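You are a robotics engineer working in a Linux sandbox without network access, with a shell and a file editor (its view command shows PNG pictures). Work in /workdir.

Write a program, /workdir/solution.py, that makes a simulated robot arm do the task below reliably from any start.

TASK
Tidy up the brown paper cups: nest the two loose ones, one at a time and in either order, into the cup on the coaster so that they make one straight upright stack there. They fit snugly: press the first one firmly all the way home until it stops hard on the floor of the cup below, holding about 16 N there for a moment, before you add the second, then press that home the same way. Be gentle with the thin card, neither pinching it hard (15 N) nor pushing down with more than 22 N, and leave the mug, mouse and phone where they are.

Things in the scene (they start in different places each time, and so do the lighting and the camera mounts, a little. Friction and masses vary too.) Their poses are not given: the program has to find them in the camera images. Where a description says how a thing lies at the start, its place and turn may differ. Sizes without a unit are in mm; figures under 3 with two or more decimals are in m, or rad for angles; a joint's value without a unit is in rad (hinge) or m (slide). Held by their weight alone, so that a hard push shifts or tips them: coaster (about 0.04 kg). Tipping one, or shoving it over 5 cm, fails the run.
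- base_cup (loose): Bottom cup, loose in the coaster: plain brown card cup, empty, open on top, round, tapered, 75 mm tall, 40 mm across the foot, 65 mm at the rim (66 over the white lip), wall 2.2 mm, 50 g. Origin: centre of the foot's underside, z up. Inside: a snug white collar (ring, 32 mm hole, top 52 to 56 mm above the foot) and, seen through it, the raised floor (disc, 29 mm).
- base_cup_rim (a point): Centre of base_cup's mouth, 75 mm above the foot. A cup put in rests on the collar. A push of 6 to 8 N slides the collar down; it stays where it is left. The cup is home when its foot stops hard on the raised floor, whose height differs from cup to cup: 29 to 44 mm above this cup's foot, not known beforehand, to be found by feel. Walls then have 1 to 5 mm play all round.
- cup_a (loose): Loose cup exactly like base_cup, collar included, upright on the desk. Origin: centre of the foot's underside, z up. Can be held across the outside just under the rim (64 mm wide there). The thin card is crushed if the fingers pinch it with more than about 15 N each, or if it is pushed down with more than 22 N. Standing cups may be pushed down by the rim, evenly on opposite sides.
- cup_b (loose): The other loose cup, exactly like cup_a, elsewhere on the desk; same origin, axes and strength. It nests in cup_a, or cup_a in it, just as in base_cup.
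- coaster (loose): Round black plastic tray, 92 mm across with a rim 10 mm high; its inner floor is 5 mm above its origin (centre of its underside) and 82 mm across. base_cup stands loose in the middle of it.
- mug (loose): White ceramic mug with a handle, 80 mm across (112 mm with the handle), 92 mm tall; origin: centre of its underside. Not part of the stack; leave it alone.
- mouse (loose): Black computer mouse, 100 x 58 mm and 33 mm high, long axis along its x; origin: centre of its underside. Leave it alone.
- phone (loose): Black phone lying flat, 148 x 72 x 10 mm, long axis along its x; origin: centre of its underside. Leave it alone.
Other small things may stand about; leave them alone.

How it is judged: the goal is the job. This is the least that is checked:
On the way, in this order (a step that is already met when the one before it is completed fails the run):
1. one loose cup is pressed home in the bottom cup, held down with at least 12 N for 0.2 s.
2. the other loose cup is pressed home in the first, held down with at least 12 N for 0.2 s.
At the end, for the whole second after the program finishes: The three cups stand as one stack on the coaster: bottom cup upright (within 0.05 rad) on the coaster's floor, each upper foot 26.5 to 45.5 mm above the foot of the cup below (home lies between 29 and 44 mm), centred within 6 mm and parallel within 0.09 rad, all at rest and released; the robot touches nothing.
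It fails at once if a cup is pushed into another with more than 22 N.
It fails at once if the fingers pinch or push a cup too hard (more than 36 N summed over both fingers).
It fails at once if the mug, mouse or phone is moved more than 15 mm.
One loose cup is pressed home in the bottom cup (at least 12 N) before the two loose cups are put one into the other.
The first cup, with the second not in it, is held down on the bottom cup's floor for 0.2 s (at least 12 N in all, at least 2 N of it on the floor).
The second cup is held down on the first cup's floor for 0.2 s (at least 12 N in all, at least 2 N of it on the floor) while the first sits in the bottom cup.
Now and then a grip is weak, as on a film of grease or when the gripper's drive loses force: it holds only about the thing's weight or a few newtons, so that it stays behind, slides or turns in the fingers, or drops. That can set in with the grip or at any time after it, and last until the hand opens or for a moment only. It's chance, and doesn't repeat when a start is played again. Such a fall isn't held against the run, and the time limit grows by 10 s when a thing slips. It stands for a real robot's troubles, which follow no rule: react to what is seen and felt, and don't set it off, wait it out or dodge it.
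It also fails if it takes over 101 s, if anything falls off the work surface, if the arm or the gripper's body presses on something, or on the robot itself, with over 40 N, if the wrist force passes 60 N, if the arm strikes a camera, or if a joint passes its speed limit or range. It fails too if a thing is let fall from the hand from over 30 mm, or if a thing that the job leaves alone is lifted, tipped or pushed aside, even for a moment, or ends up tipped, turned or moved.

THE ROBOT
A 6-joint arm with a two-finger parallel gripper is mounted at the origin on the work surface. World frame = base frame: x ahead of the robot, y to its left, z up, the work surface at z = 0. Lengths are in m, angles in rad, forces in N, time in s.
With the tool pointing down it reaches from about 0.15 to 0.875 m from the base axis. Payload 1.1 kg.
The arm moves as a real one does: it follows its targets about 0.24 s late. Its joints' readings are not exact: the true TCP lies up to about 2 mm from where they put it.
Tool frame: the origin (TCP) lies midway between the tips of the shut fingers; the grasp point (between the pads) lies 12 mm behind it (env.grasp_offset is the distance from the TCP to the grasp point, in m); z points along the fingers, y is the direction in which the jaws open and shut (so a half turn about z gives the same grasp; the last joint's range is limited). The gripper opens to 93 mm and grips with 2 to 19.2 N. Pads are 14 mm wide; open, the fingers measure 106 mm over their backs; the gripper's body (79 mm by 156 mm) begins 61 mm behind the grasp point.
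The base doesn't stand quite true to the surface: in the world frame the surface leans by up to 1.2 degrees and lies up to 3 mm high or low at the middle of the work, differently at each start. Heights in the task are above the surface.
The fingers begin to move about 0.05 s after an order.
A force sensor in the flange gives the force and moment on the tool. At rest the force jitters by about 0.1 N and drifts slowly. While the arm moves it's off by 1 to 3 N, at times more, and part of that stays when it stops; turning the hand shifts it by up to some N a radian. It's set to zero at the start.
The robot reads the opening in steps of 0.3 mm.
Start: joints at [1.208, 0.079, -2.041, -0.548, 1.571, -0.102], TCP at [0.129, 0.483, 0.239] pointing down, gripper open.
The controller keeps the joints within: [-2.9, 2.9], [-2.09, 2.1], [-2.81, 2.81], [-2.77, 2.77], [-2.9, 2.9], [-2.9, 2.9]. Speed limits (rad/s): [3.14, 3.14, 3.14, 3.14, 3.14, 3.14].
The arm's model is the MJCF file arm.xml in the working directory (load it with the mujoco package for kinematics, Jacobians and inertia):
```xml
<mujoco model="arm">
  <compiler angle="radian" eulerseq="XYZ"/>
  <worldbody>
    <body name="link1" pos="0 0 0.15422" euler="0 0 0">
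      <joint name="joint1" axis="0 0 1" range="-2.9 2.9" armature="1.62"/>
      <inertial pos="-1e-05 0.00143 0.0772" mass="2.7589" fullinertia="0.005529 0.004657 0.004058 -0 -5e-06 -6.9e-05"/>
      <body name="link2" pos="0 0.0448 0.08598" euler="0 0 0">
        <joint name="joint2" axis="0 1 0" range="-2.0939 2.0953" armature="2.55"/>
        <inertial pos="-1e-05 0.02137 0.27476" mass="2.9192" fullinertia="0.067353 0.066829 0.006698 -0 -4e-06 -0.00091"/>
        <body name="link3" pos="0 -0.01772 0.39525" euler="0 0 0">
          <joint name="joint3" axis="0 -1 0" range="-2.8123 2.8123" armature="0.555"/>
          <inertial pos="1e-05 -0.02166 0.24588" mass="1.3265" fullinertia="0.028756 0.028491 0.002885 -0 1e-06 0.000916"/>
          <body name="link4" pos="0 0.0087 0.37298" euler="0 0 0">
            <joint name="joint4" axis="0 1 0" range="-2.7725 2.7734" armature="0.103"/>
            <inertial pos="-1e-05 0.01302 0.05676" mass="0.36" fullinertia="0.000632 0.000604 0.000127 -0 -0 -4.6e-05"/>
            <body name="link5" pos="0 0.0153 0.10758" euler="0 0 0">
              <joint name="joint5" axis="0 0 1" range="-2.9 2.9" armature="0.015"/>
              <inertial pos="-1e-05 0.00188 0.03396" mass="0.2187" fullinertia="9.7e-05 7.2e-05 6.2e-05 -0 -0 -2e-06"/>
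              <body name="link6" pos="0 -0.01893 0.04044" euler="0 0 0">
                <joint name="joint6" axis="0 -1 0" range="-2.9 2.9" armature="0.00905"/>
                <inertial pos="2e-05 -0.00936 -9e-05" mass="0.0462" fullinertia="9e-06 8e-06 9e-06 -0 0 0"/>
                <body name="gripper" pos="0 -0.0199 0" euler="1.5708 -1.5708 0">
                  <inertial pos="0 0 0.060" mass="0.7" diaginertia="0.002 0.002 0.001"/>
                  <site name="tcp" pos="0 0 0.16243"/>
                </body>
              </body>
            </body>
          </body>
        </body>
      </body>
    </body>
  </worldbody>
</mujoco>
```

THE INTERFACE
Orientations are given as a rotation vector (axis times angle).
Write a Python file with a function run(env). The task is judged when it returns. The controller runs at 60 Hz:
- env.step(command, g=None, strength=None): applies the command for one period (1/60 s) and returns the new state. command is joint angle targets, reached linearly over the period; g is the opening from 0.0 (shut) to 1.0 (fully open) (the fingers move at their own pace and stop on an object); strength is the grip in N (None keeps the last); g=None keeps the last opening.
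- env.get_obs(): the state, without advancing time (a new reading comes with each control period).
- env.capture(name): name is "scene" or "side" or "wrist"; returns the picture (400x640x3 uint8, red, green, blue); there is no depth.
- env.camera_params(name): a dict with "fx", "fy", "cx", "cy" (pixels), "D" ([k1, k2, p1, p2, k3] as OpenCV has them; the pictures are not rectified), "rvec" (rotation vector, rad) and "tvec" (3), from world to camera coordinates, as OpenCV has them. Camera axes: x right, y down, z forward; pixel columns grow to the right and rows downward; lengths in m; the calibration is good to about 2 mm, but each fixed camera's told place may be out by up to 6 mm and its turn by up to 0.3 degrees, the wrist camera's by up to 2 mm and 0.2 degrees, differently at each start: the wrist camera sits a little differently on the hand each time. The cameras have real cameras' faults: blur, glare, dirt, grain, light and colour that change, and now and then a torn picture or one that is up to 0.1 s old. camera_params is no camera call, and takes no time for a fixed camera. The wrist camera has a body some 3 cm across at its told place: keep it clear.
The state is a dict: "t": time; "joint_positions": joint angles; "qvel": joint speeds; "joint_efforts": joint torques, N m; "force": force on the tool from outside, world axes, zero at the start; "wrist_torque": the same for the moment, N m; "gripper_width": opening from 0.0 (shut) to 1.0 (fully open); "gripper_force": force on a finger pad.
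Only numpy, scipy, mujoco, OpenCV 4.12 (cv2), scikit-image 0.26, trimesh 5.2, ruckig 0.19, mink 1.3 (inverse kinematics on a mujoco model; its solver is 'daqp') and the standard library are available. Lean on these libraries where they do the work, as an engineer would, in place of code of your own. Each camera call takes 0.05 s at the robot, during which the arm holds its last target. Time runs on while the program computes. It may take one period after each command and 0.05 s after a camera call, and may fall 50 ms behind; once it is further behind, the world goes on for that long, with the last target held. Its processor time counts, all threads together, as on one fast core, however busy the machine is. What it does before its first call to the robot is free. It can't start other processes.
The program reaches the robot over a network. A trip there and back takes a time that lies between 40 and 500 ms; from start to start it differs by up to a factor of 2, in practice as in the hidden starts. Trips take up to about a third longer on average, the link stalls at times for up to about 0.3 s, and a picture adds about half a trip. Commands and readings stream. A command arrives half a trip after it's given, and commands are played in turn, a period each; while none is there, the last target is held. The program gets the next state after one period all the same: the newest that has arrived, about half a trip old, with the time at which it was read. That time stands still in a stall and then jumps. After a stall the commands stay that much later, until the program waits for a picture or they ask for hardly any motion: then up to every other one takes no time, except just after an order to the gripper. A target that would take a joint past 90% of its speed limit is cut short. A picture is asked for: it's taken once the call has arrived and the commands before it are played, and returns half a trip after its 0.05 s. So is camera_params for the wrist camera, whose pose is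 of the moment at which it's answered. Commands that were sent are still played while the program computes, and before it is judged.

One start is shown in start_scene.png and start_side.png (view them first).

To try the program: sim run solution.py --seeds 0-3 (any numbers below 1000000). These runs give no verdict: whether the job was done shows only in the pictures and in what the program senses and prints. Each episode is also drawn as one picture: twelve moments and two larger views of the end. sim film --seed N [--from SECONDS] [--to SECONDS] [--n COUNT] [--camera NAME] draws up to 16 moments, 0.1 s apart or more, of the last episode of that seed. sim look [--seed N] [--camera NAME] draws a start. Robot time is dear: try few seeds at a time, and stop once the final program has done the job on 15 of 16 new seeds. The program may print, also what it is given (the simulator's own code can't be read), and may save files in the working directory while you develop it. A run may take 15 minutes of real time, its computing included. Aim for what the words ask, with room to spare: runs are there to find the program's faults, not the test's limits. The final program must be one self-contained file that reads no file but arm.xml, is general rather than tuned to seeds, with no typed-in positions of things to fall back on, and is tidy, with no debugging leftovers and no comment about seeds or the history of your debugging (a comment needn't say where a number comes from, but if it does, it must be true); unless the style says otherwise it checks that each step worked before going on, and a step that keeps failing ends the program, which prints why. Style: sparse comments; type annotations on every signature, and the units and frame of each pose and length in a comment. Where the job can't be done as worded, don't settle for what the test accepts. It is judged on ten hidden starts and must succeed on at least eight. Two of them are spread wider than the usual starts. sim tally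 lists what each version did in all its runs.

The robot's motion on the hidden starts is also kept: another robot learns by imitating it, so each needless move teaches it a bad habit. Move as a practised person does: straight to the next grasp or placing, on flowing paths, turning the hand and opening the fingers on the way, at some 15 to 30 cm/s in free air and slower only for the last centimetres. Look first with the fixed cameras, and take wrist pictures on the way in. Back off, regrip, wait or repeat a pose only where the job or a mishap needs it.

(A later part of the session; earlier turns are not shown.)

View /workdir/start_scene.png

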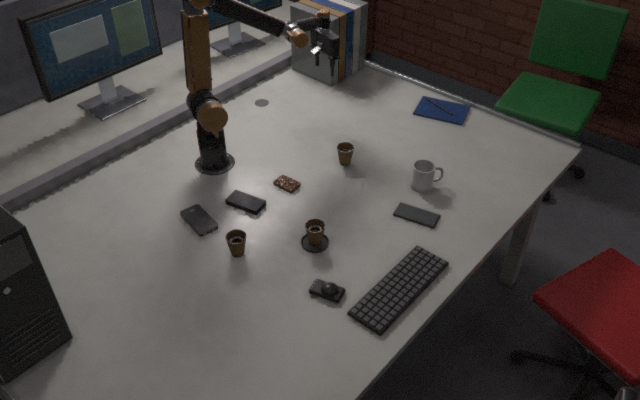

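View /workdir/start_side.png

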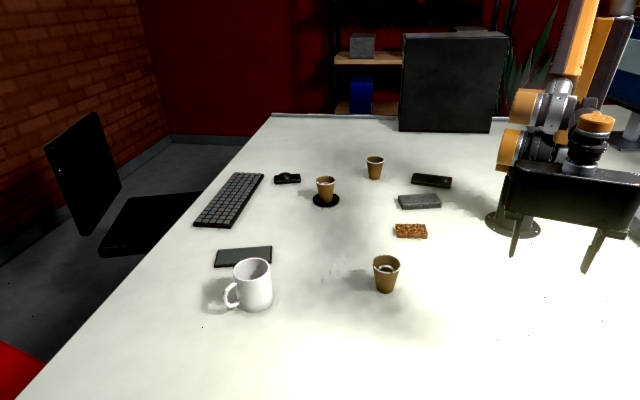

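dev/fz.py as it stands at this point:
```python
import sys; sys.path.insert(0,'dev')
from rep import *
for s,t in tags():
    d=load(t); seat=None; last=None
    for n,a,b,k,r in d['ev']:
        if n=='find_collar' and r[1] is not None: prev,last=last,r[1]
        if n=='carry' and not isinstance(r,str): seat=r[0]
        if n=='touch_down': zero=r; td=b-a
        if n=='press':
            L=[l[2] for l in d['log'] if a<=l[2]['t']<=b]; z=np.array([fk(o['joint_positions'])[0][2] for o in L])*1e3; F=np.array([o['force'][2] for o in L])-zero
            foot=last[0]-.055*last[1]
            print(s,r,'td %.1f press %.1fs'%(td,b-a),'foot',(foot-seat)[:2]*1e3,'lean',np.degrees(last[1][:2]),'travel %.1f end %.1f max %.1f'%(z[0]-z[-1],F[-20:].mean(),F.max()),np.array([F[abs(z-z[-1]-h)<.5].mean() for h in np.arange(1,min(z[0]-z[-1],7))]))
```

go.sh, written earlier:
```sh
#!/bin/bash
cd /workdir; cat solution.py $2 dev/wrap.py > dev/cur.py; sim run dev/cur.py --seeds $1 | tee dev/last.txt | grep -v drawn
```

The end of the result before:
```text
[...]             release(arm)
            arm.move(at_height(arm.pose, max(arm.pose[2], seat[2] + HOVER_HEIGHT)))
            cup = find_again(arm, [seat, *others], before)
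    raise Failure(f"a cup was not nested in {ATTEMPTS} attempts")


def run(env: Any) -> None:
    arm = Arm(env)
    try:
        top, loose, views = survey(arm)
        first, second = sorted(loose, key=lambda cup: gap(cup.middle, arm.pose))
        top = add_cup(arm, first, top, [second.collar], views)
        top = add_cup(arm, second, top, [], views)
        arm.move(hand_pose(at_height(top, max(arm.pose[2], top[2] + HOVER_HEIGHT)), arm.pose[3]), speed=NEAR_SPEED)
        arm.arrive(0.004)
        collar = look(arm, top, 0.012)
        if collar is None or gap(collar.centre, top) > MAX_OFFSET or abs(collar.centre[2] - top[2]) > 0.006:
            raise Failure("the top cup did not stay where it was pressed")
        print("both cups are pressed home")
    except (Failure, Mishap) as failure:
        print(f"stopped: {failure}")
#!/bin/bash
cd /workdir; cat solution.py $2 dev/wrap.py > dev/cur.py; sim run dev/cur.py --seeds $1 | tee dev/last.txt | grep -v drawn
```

```bash
cd /workdir && dev/go.sh 501-502 && dev/go.sh 504 && python dev/fz.py | tail -20
```

```text
seed 501: ran (29.8 s, 0.2 s of it while the program computed)
  peaks (forces smoothed over 0.04 s; joint_speed as a share of its limit): {'wrist_N': 16.31, 'joint_speed': 0.18}
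  printed:
    both cups are pressed home
    log r1799219146_621
seed 502: ran (32.46 s, 0.05 s of it while the program computed)
  peaks (forces smoothed over 0.04 s; joint_speed as a share of its limit): {'wrist_N': 17.2, 'joint_speed': 0.21}
  printed:
    both cups are pressed home
    log r1799219140_553
2 run
seed 504: ran (28.63 s, 0.05 s of it while the program computed)
  peaks (forces smoothed over 0.04 s; joint_speed as a share of its limit): {'wrist_N': 16.49, 'joint_speed': 0.23}
  printed:
    both cups are pressed home
    log r1799219201_440
1 run
504 True td 1.0 press 3.5s foot [-0.3 -0.1] lean [0.9 0.1] travel 11.4 end 16.6 max 16.8 [8.7 6.2 6.3 6.  6.1 6.4]
504 True td 1.0 press 3.5s foot [-0.2  0.2] lean [ 0.7 -0.2] travel 12.5 end 16.4 max 17.0 [6.5 6.5 6.4 6.5 6.4 6.5]
```

```bash
cd /workdir && sim run solution.py --seeds 600-607
```

```text
seed 600: ran (30.32 s, 0.05 s of it while the program computed)
  peaks (forces smoothed over 0.04 s; joint_speed as a share of its limit): {'wrist_N': 17.05, 'joint_speed': 0.26}
  printed:
    both cups are pressed home
seed 601: ran (32.22 s, 0.06 s of it while the program computed)
  peaks (forces smoothed over 0.04 s; joint_speed as a share of its limit): {'wrist_N': 16.48, 'joint_speed': 0.23}
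  printed:
    both cups are pressed home
seed 602: ran (33.04 s, 0.07 s of it while the program computed)
  peaks (forces smoothed over 0.04 s; joint_speed as a share of its limit): {'wrist_N': 17.14, 'joint_speed': 0.2}
  printed:
    both cups are pressed home
seed 603: ran (32.66 s, 0.07 s of it while the program computed)
  peaks (forces smoothed over 0.04 s; joint_speed as a share of its limit): {'wrist_N': 16.63, 'joint_speed': 0.23}
  printed:
    both cups are pressed home
seed 604: ran (31.16 s, 0.05 s of it while the program computed)
  peaks (forces smoothed over 0.04 s; joint_speed as a share of its limit): {'wrist_N': 16.69, 'joint_speed': 0.22}
  printed:
    both cups are pressed home
seed 605: ran (31.9 s, 0.06 s of it while the program computed)
  peaks (forces smoothed over 0.04 s; joint_speed as a share of its limit): {'wrist_N': 16.68, 'joint_speed': 0.23}
  printed:
    both cups are pressed home
seed 606: ran (36.44 s, 0.07 s of it while the program computed)
  peaks (forces smoothed over 0.04 s; joint_speed as a share of its limit): {'wrist_N': 18.31, 'joint_speed': 0.24}
  printed:
    both cups are pressed home
seed 607: ran (32.65 s, 0.05 s of it while the program computed)
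  peaks (forces smoothed over 0.04 s; joint_speed as a share of its limit): {'wrist_N': 17.8, 'joint_speed': 0.22}
  printed:
    both cups are pressed home
seed 600 drawn, picture: /workdir/pics/film_96_600.png
seed 601 drawn, picture: /workdir/pics/film_96_601.png
seed 602 drawn, picture: /workdir/pics/film_96_602.png
seed 603 drawn, picture: /workdir/pics/film_96_603.png
seed 604 drawn, picture: /workdir/pics/film_96_604.png
seed 605 drawn, picture: /workdir/pics/film_96_605.png
seed 606 drawn, picture: /workdir/pics/film_96_606.png
seed 607 drawn, picture: /workdir/pics/film_96_607.png
8 run
```

```bash
cd /workdir && sim run solution.py --seeds 608-615
```

View /workdir/pics/film_96_606.png

```text
seed 608: ran (29.97 s, 0.07 s of it while the program computed)
  peaks (forces smoothed over 0.04 s; joint_speed as a share of its limit): {'wrist_N': 17.12, 'joint_speed': 0.2}
  printed:
    both cups are pressed home
seed 609: ran (30.78 s, 0.07 s of it while the program computed)
  peaks (forces smoothed over 0.04 s; joint_speed as a share of its limit): {'wrist_N': 16.84, 'joint_speed': 0.23}
  printed:
    both cups are pressed home
seed 610: ran (39.26 s, 0.32 s of it while the program computed)
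  peaks (forces smoothed over 0.04 s; joint_speed as a share of its limit): {'wrist_N': 17.61, 'joint_speed': 0.26}
  printed:
    the cup slipped out of the fingers; looking for the cup again
    both cups are pressed home
seed 611: ran (37.99 s, 0.33 s of it while the program computed)
  peaks (forces smoothed over 0.04 s; joint_speed as a share of its limit): {'wrist_N': 16.72, 'joint_speed': 0.25}
  printed:
    the cup slipped out of the fingers; looking for the cup again
    both cups are pressed home
seed 612: ran (34.68 s, 0.28 s of it while the program computed)
  peaks (forces smoothed over 0.04 s; joint_speed as a share of its limit): {'wrist_N': 17.01, 'joint_speed': 0.28}
  printed:
    the cup slipped out of the fingers; looking for the cup again
    both cups are pressed home
seed 613: ran (33.49 s, 0.06 s of it while the program computed)
  peaks (forces smoothed over 0.04 s; joint_speed as a share of its limit): {'wrist_N': 16.56, 'joint_speed': 0.22}
  printed:
    the cup has shifted in the fingers; setting it down afresh
    both cups are pressed home
seed 614: ran (28.35 s, 0.06 s of it while the program computed)
  peaks (forces smoothed over 0.04 s; joint_speed as a share of its limit): {'wrist_N': 17.34, 'joint_speed': 0.28}
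  printed:
    both cups are pressed home
seed 615: ran (30.23 s, 0.07 s of it while the program computed)
  peaks (forces smoothed over 0.04 s; joint_speed as a share of its limit): {'wrist_N': 17.28, 'joint_speed': 0.25}
  printed:
    both cups are pressed home
seed 608 drawn, picture: /workdir/pics/film_104_608.png
seed 609 drawn, picture: /workdir/pics/film_104_609.png
seed 610 drawn, picture: /workdir/pics/film_104_610.png
seed 611 drawn, picture: /workdir/pics/film_104_611.png
seed 612 drawn, picture: /workdir/pics/film_104_612.png
seed 613 drawn, picture: /workdir/pics/film_104_613.png
seed 614 drawn, picture: /workdir/pics/film_104_614.png
seed 615 drawn, picture: /workdir/pics/film_104_615.png
8 run
```

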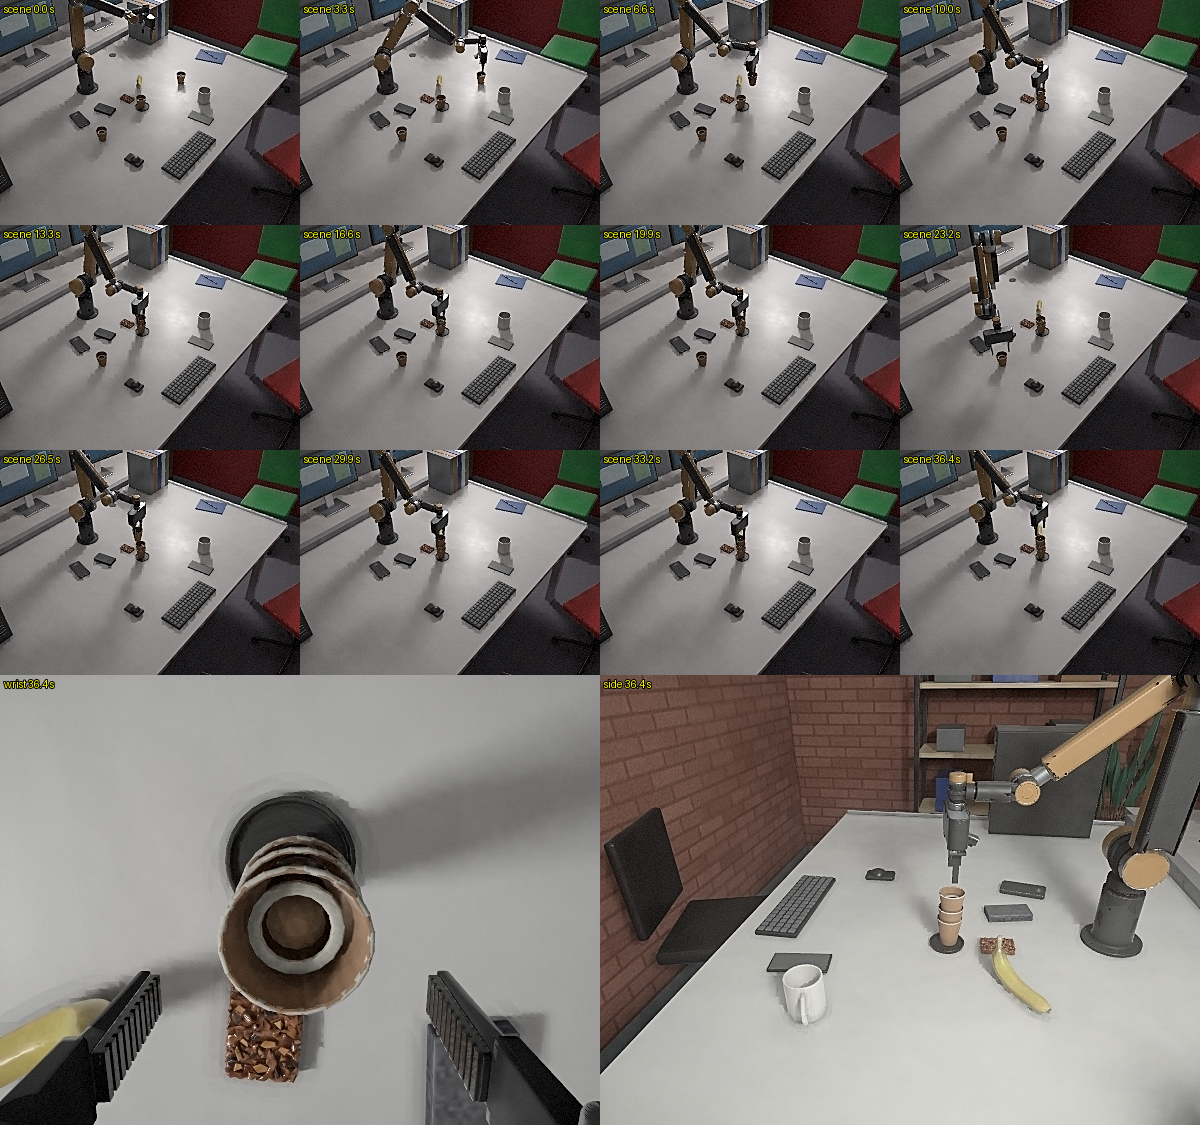

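```bash
cd /workdir && python -c "
import cv2,glob,numpy as np
for k,rng in enumerate((range(600,608),range(608,616))):
    t=[]
    for s in rng:
        im=cv2.imread(sorted(glob.glob(f'pics/film_*_{s}.png'))[-1])[675:]
        im=cv2.resize(im,None,fx=.75,fy=.75,interpolation=cv2.INTER_AREA); cv2.putText(im,str(s),(5,40),0,.8,(0,0,255),2); t.append(im)
    cv2.imwrite(f'dev/end{k}.png',np.vstack([np.hstack(t[i:i+2]) for i in range(0,8,2)]))
"
```

View /workdir/dev/end0.png

View /workdir/dev/end1.png

View /workdir/pics/film_104_610.png

View /workdir/pics/film_104_611.png

View /workdir/pics/film_104_612.png

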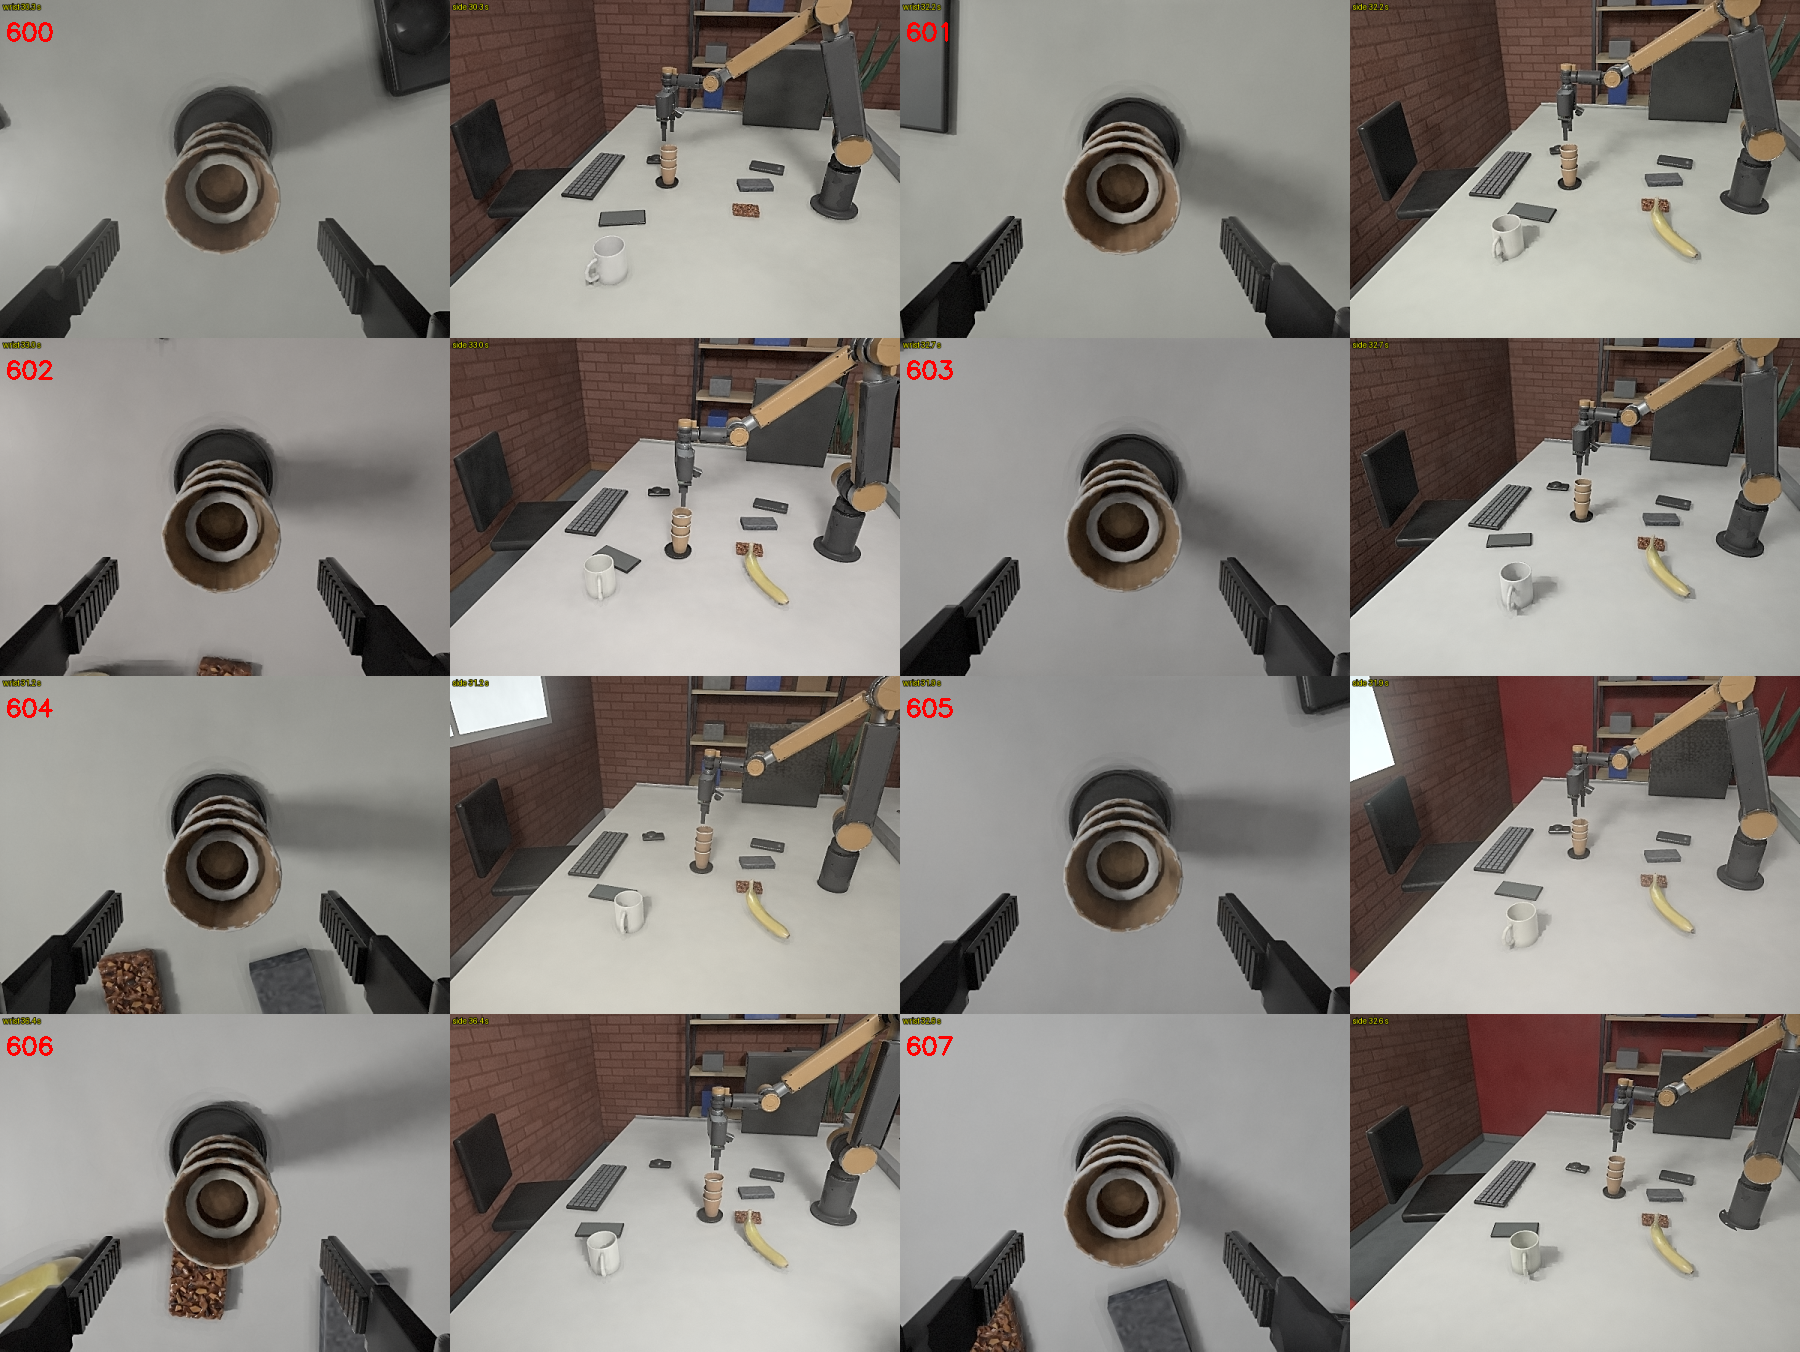

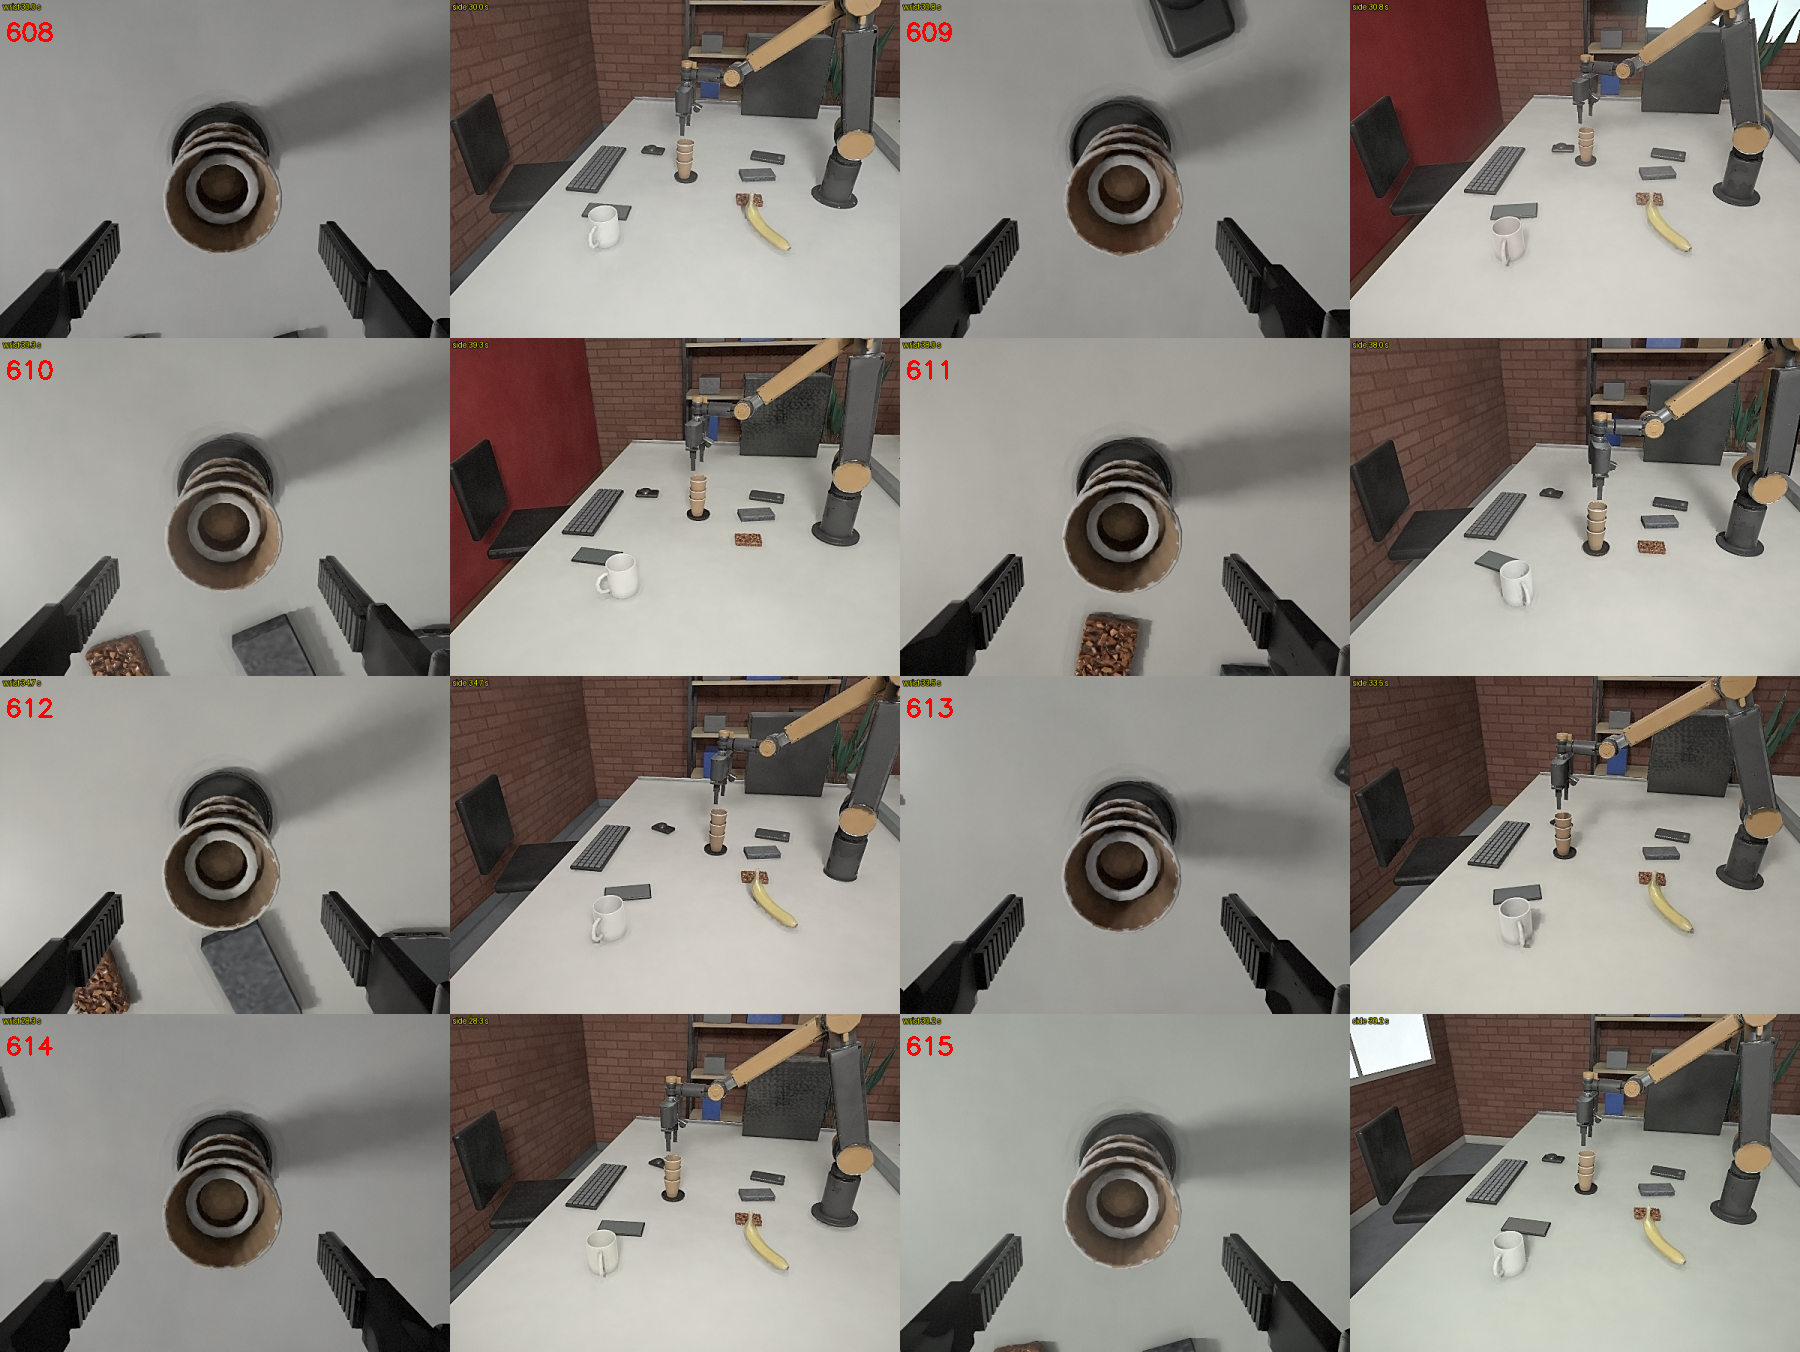

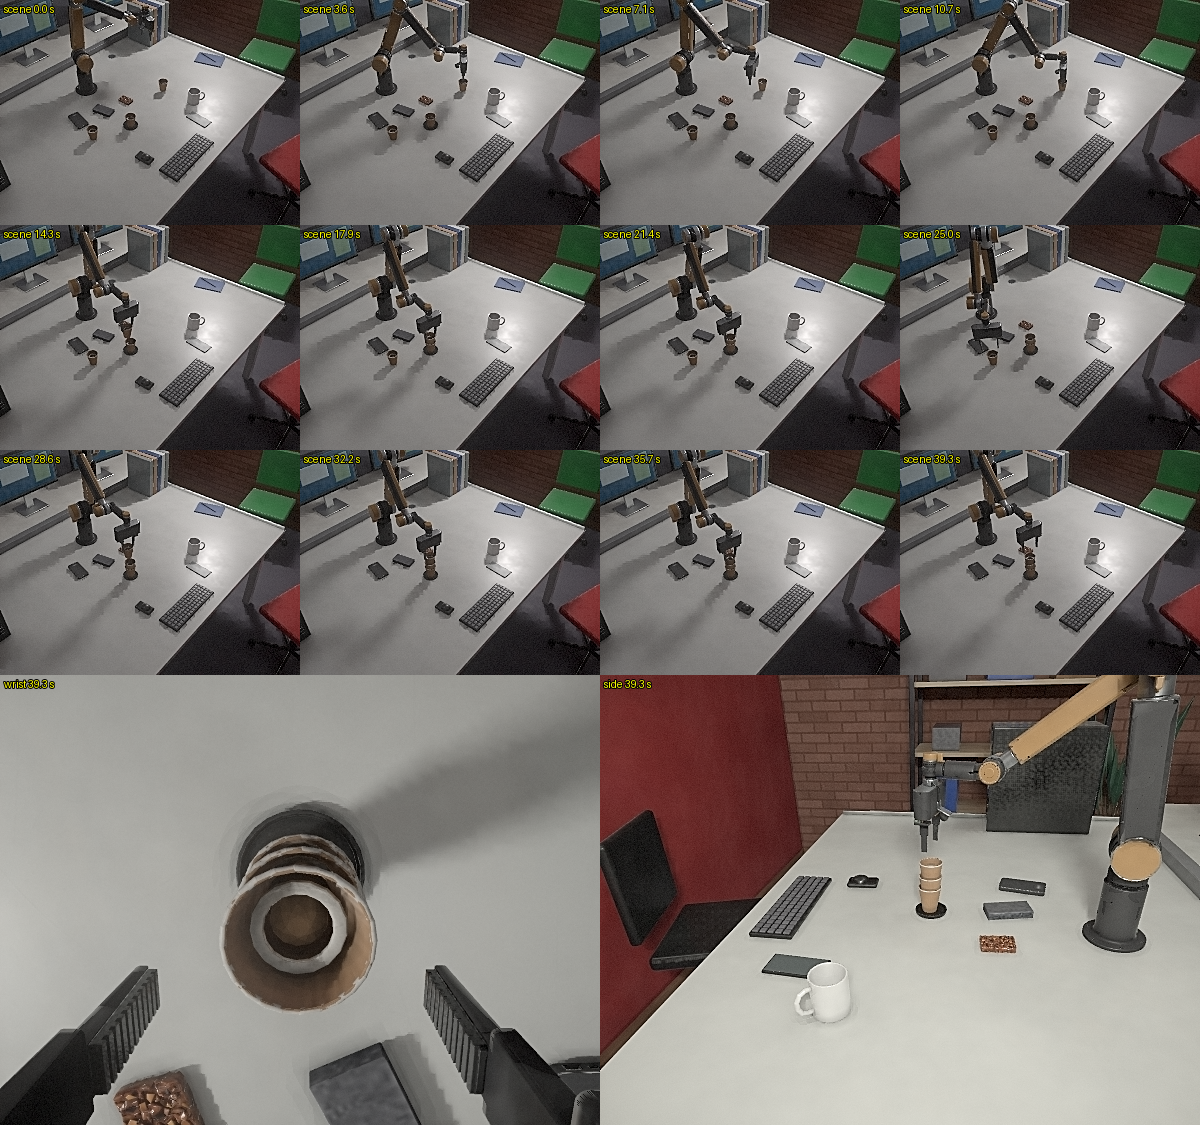

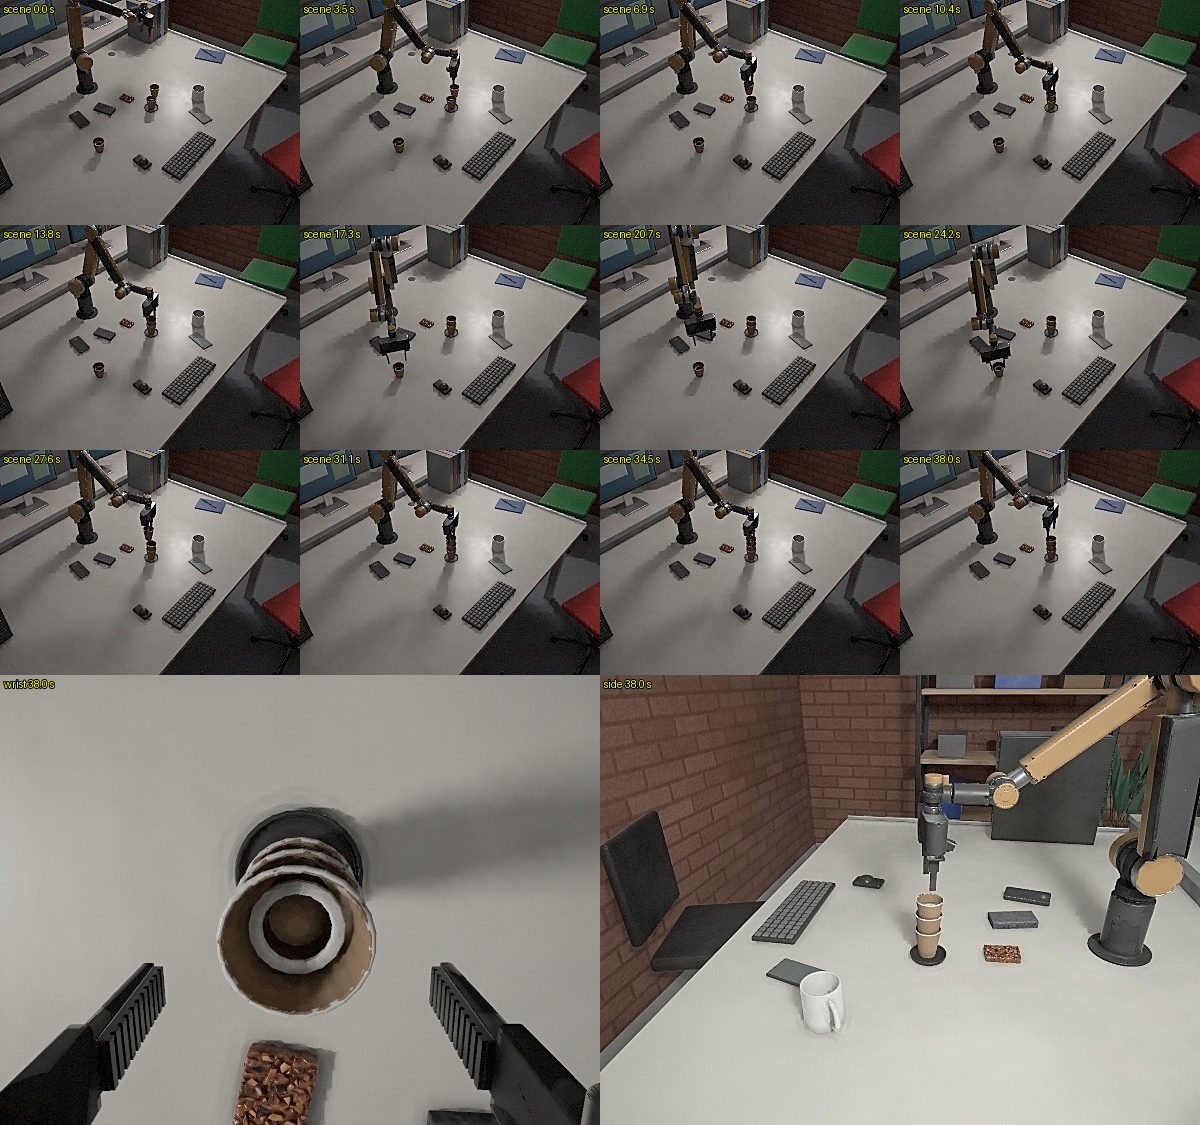

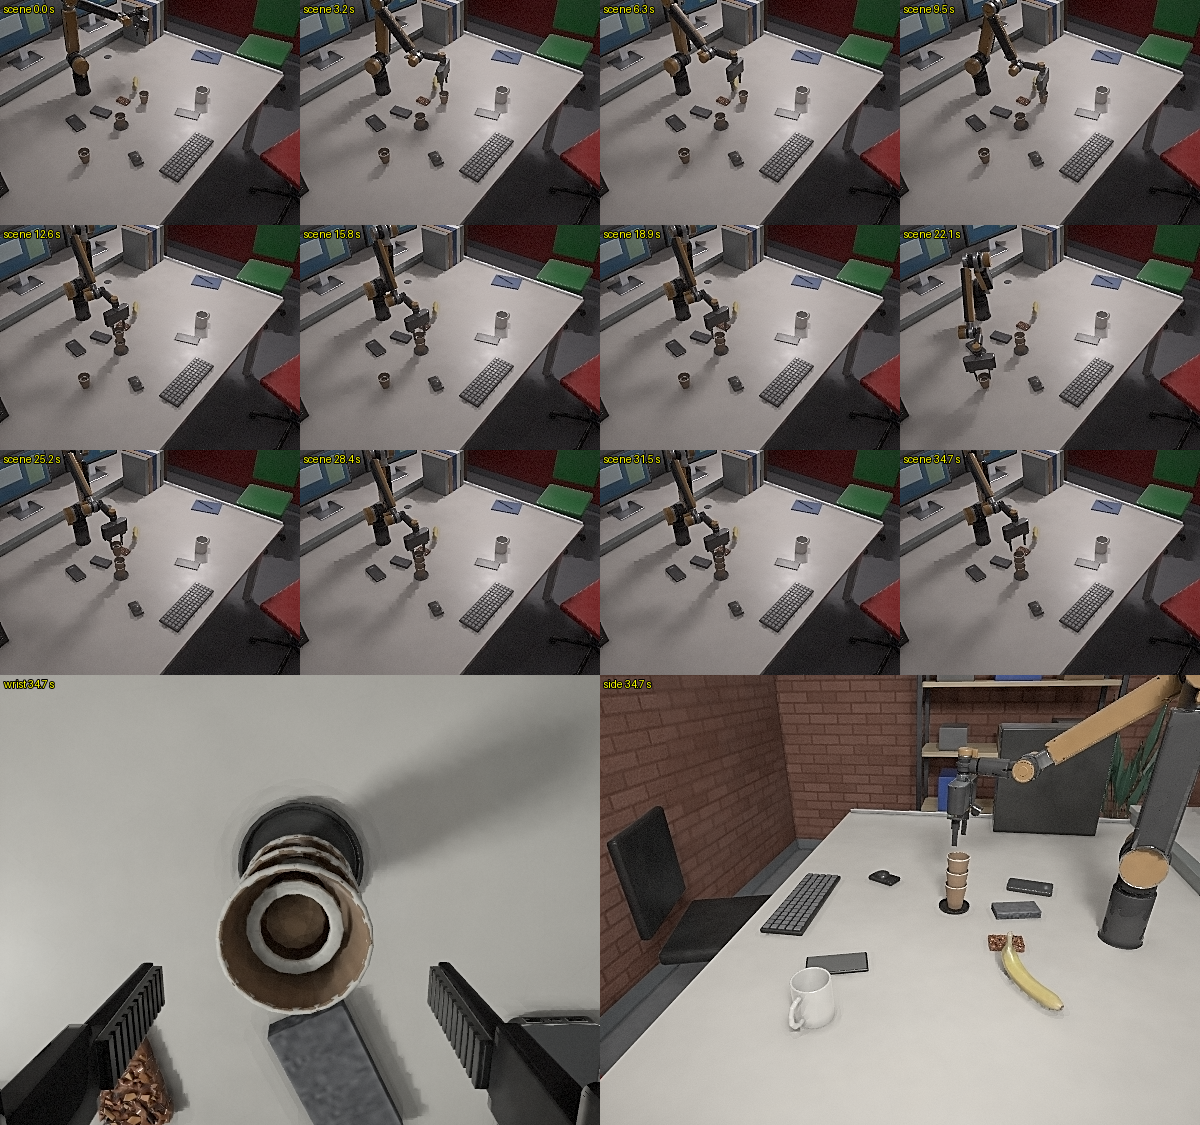

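```bash
cd /workdir && sim film --seed 610 --from 4.4 --to 6.6 --n 12 --camera wrist; sim film --seed 606 --from 8 --to 21 --n 12 --camera side; awk 'length>120' solution.py | wc -l; grep -n -i -E "seed|debug|open\(|imwrite|TODO" solution.py; cmp solution.py dev/v6.py; sim tally | tail -15
```

```text
picture: /workdir/pics/part_9_610.png
picture: /workdir/pics/part_10_606.png
0
versions 1-19: 53 runs
version 20, dev/cur.py: 4 runs, on seeds 200-203; peak wrist force 17 N, highest fall 0 mm, largest shift of a thing to be left alone 0 mm
version 21, solution.py: 8 runs, on seeds 300-307; peak wrist force 17 N, highest fall 0 mm, largest shift of a thing to be left alone 0 mm
version 22, dev/cur.py: 2 runs, on seeds 303-304; peak wrist force 17 N, highest fall 0 mm, largest shift of a thing to be left alone 0 mm
version 23, dev/cur.py: 1 runs, on seeds 303; peak wrist force 16 N, highest fall 0 mm, largest shift of a thing to be left alone 0 mm
version 24, dev/cur.py: 4 runs, on seeds 400-403; peak wrist force 17 N, highest fall 0 mm, largest shift of a thing to be left alone 0 mm
version 25, dev/cur.py: 1 runs, on seeds 303; peak wrist force 17 N, highest fall 0 mm, largest shift of a thing to be left alone 0 mm
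version 26, dev/cur.py: 1 runs, on seeds 3; peak wrist force 18 N, highest fall 5 mm, largest shift of a thing to be left alone 0 mm
version 27, dev/cur.py: 1 runs, on seeds 303; peak wrist force 12 N, highest fall 1 mm, largest shift of a thing to be left alone 0 mm
version 28, solution.py: 8 runs, on seeds 500-507; peak wrist force 18 N, highest fall 6 mm, largest shift of a thing to be left alone 0 mm
version 29, dev/cur.py: 2 runs, on seeds 502,504; peak wrist force 6 N, highest fall 0 mm, largest shift of a thing to be left alone 0 mm
version 30, dev/cur.py: 3 runs, on seeds 501-502,504; peak wrist force 17 N, highest fall 0 mm, largest shift of a thing to be left alone 0 mm
version 31, solution.py as it stands: 16 runs, on seeds 600-615; peak wrist force 18 N, highest fall 0 mm, largest shift of a thing to be left alone 0 mm
```

View /workdir/pics/part_9_610.png

View /workdir/pics/part_10_606.png

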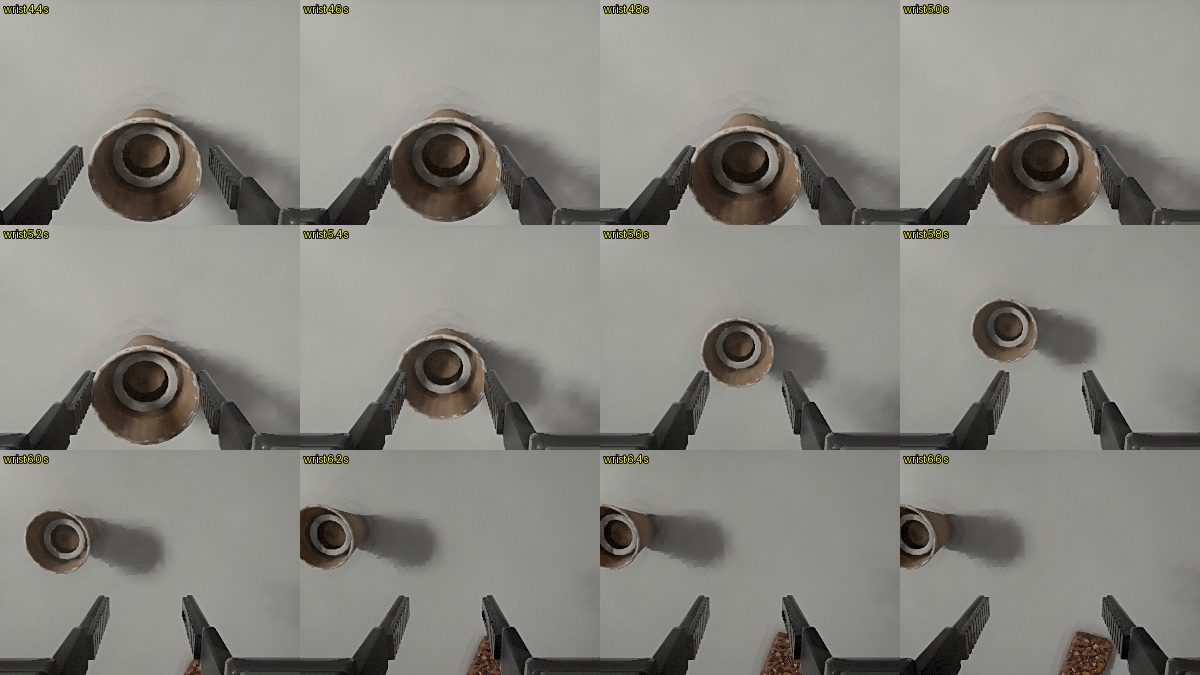

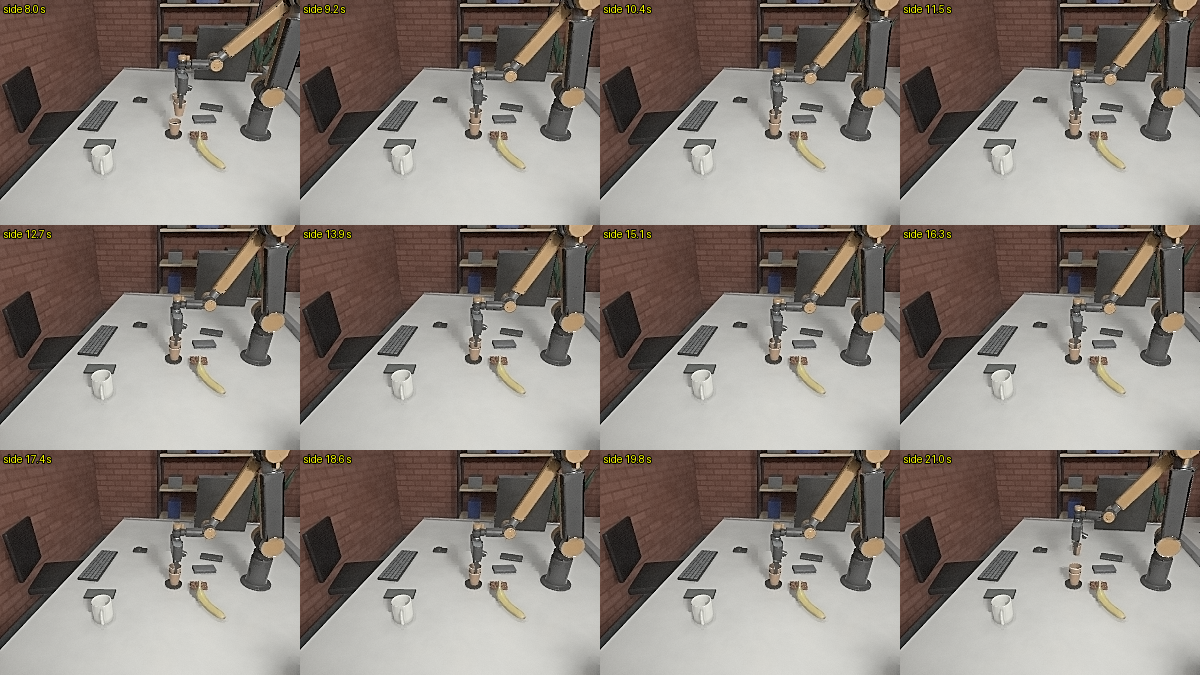

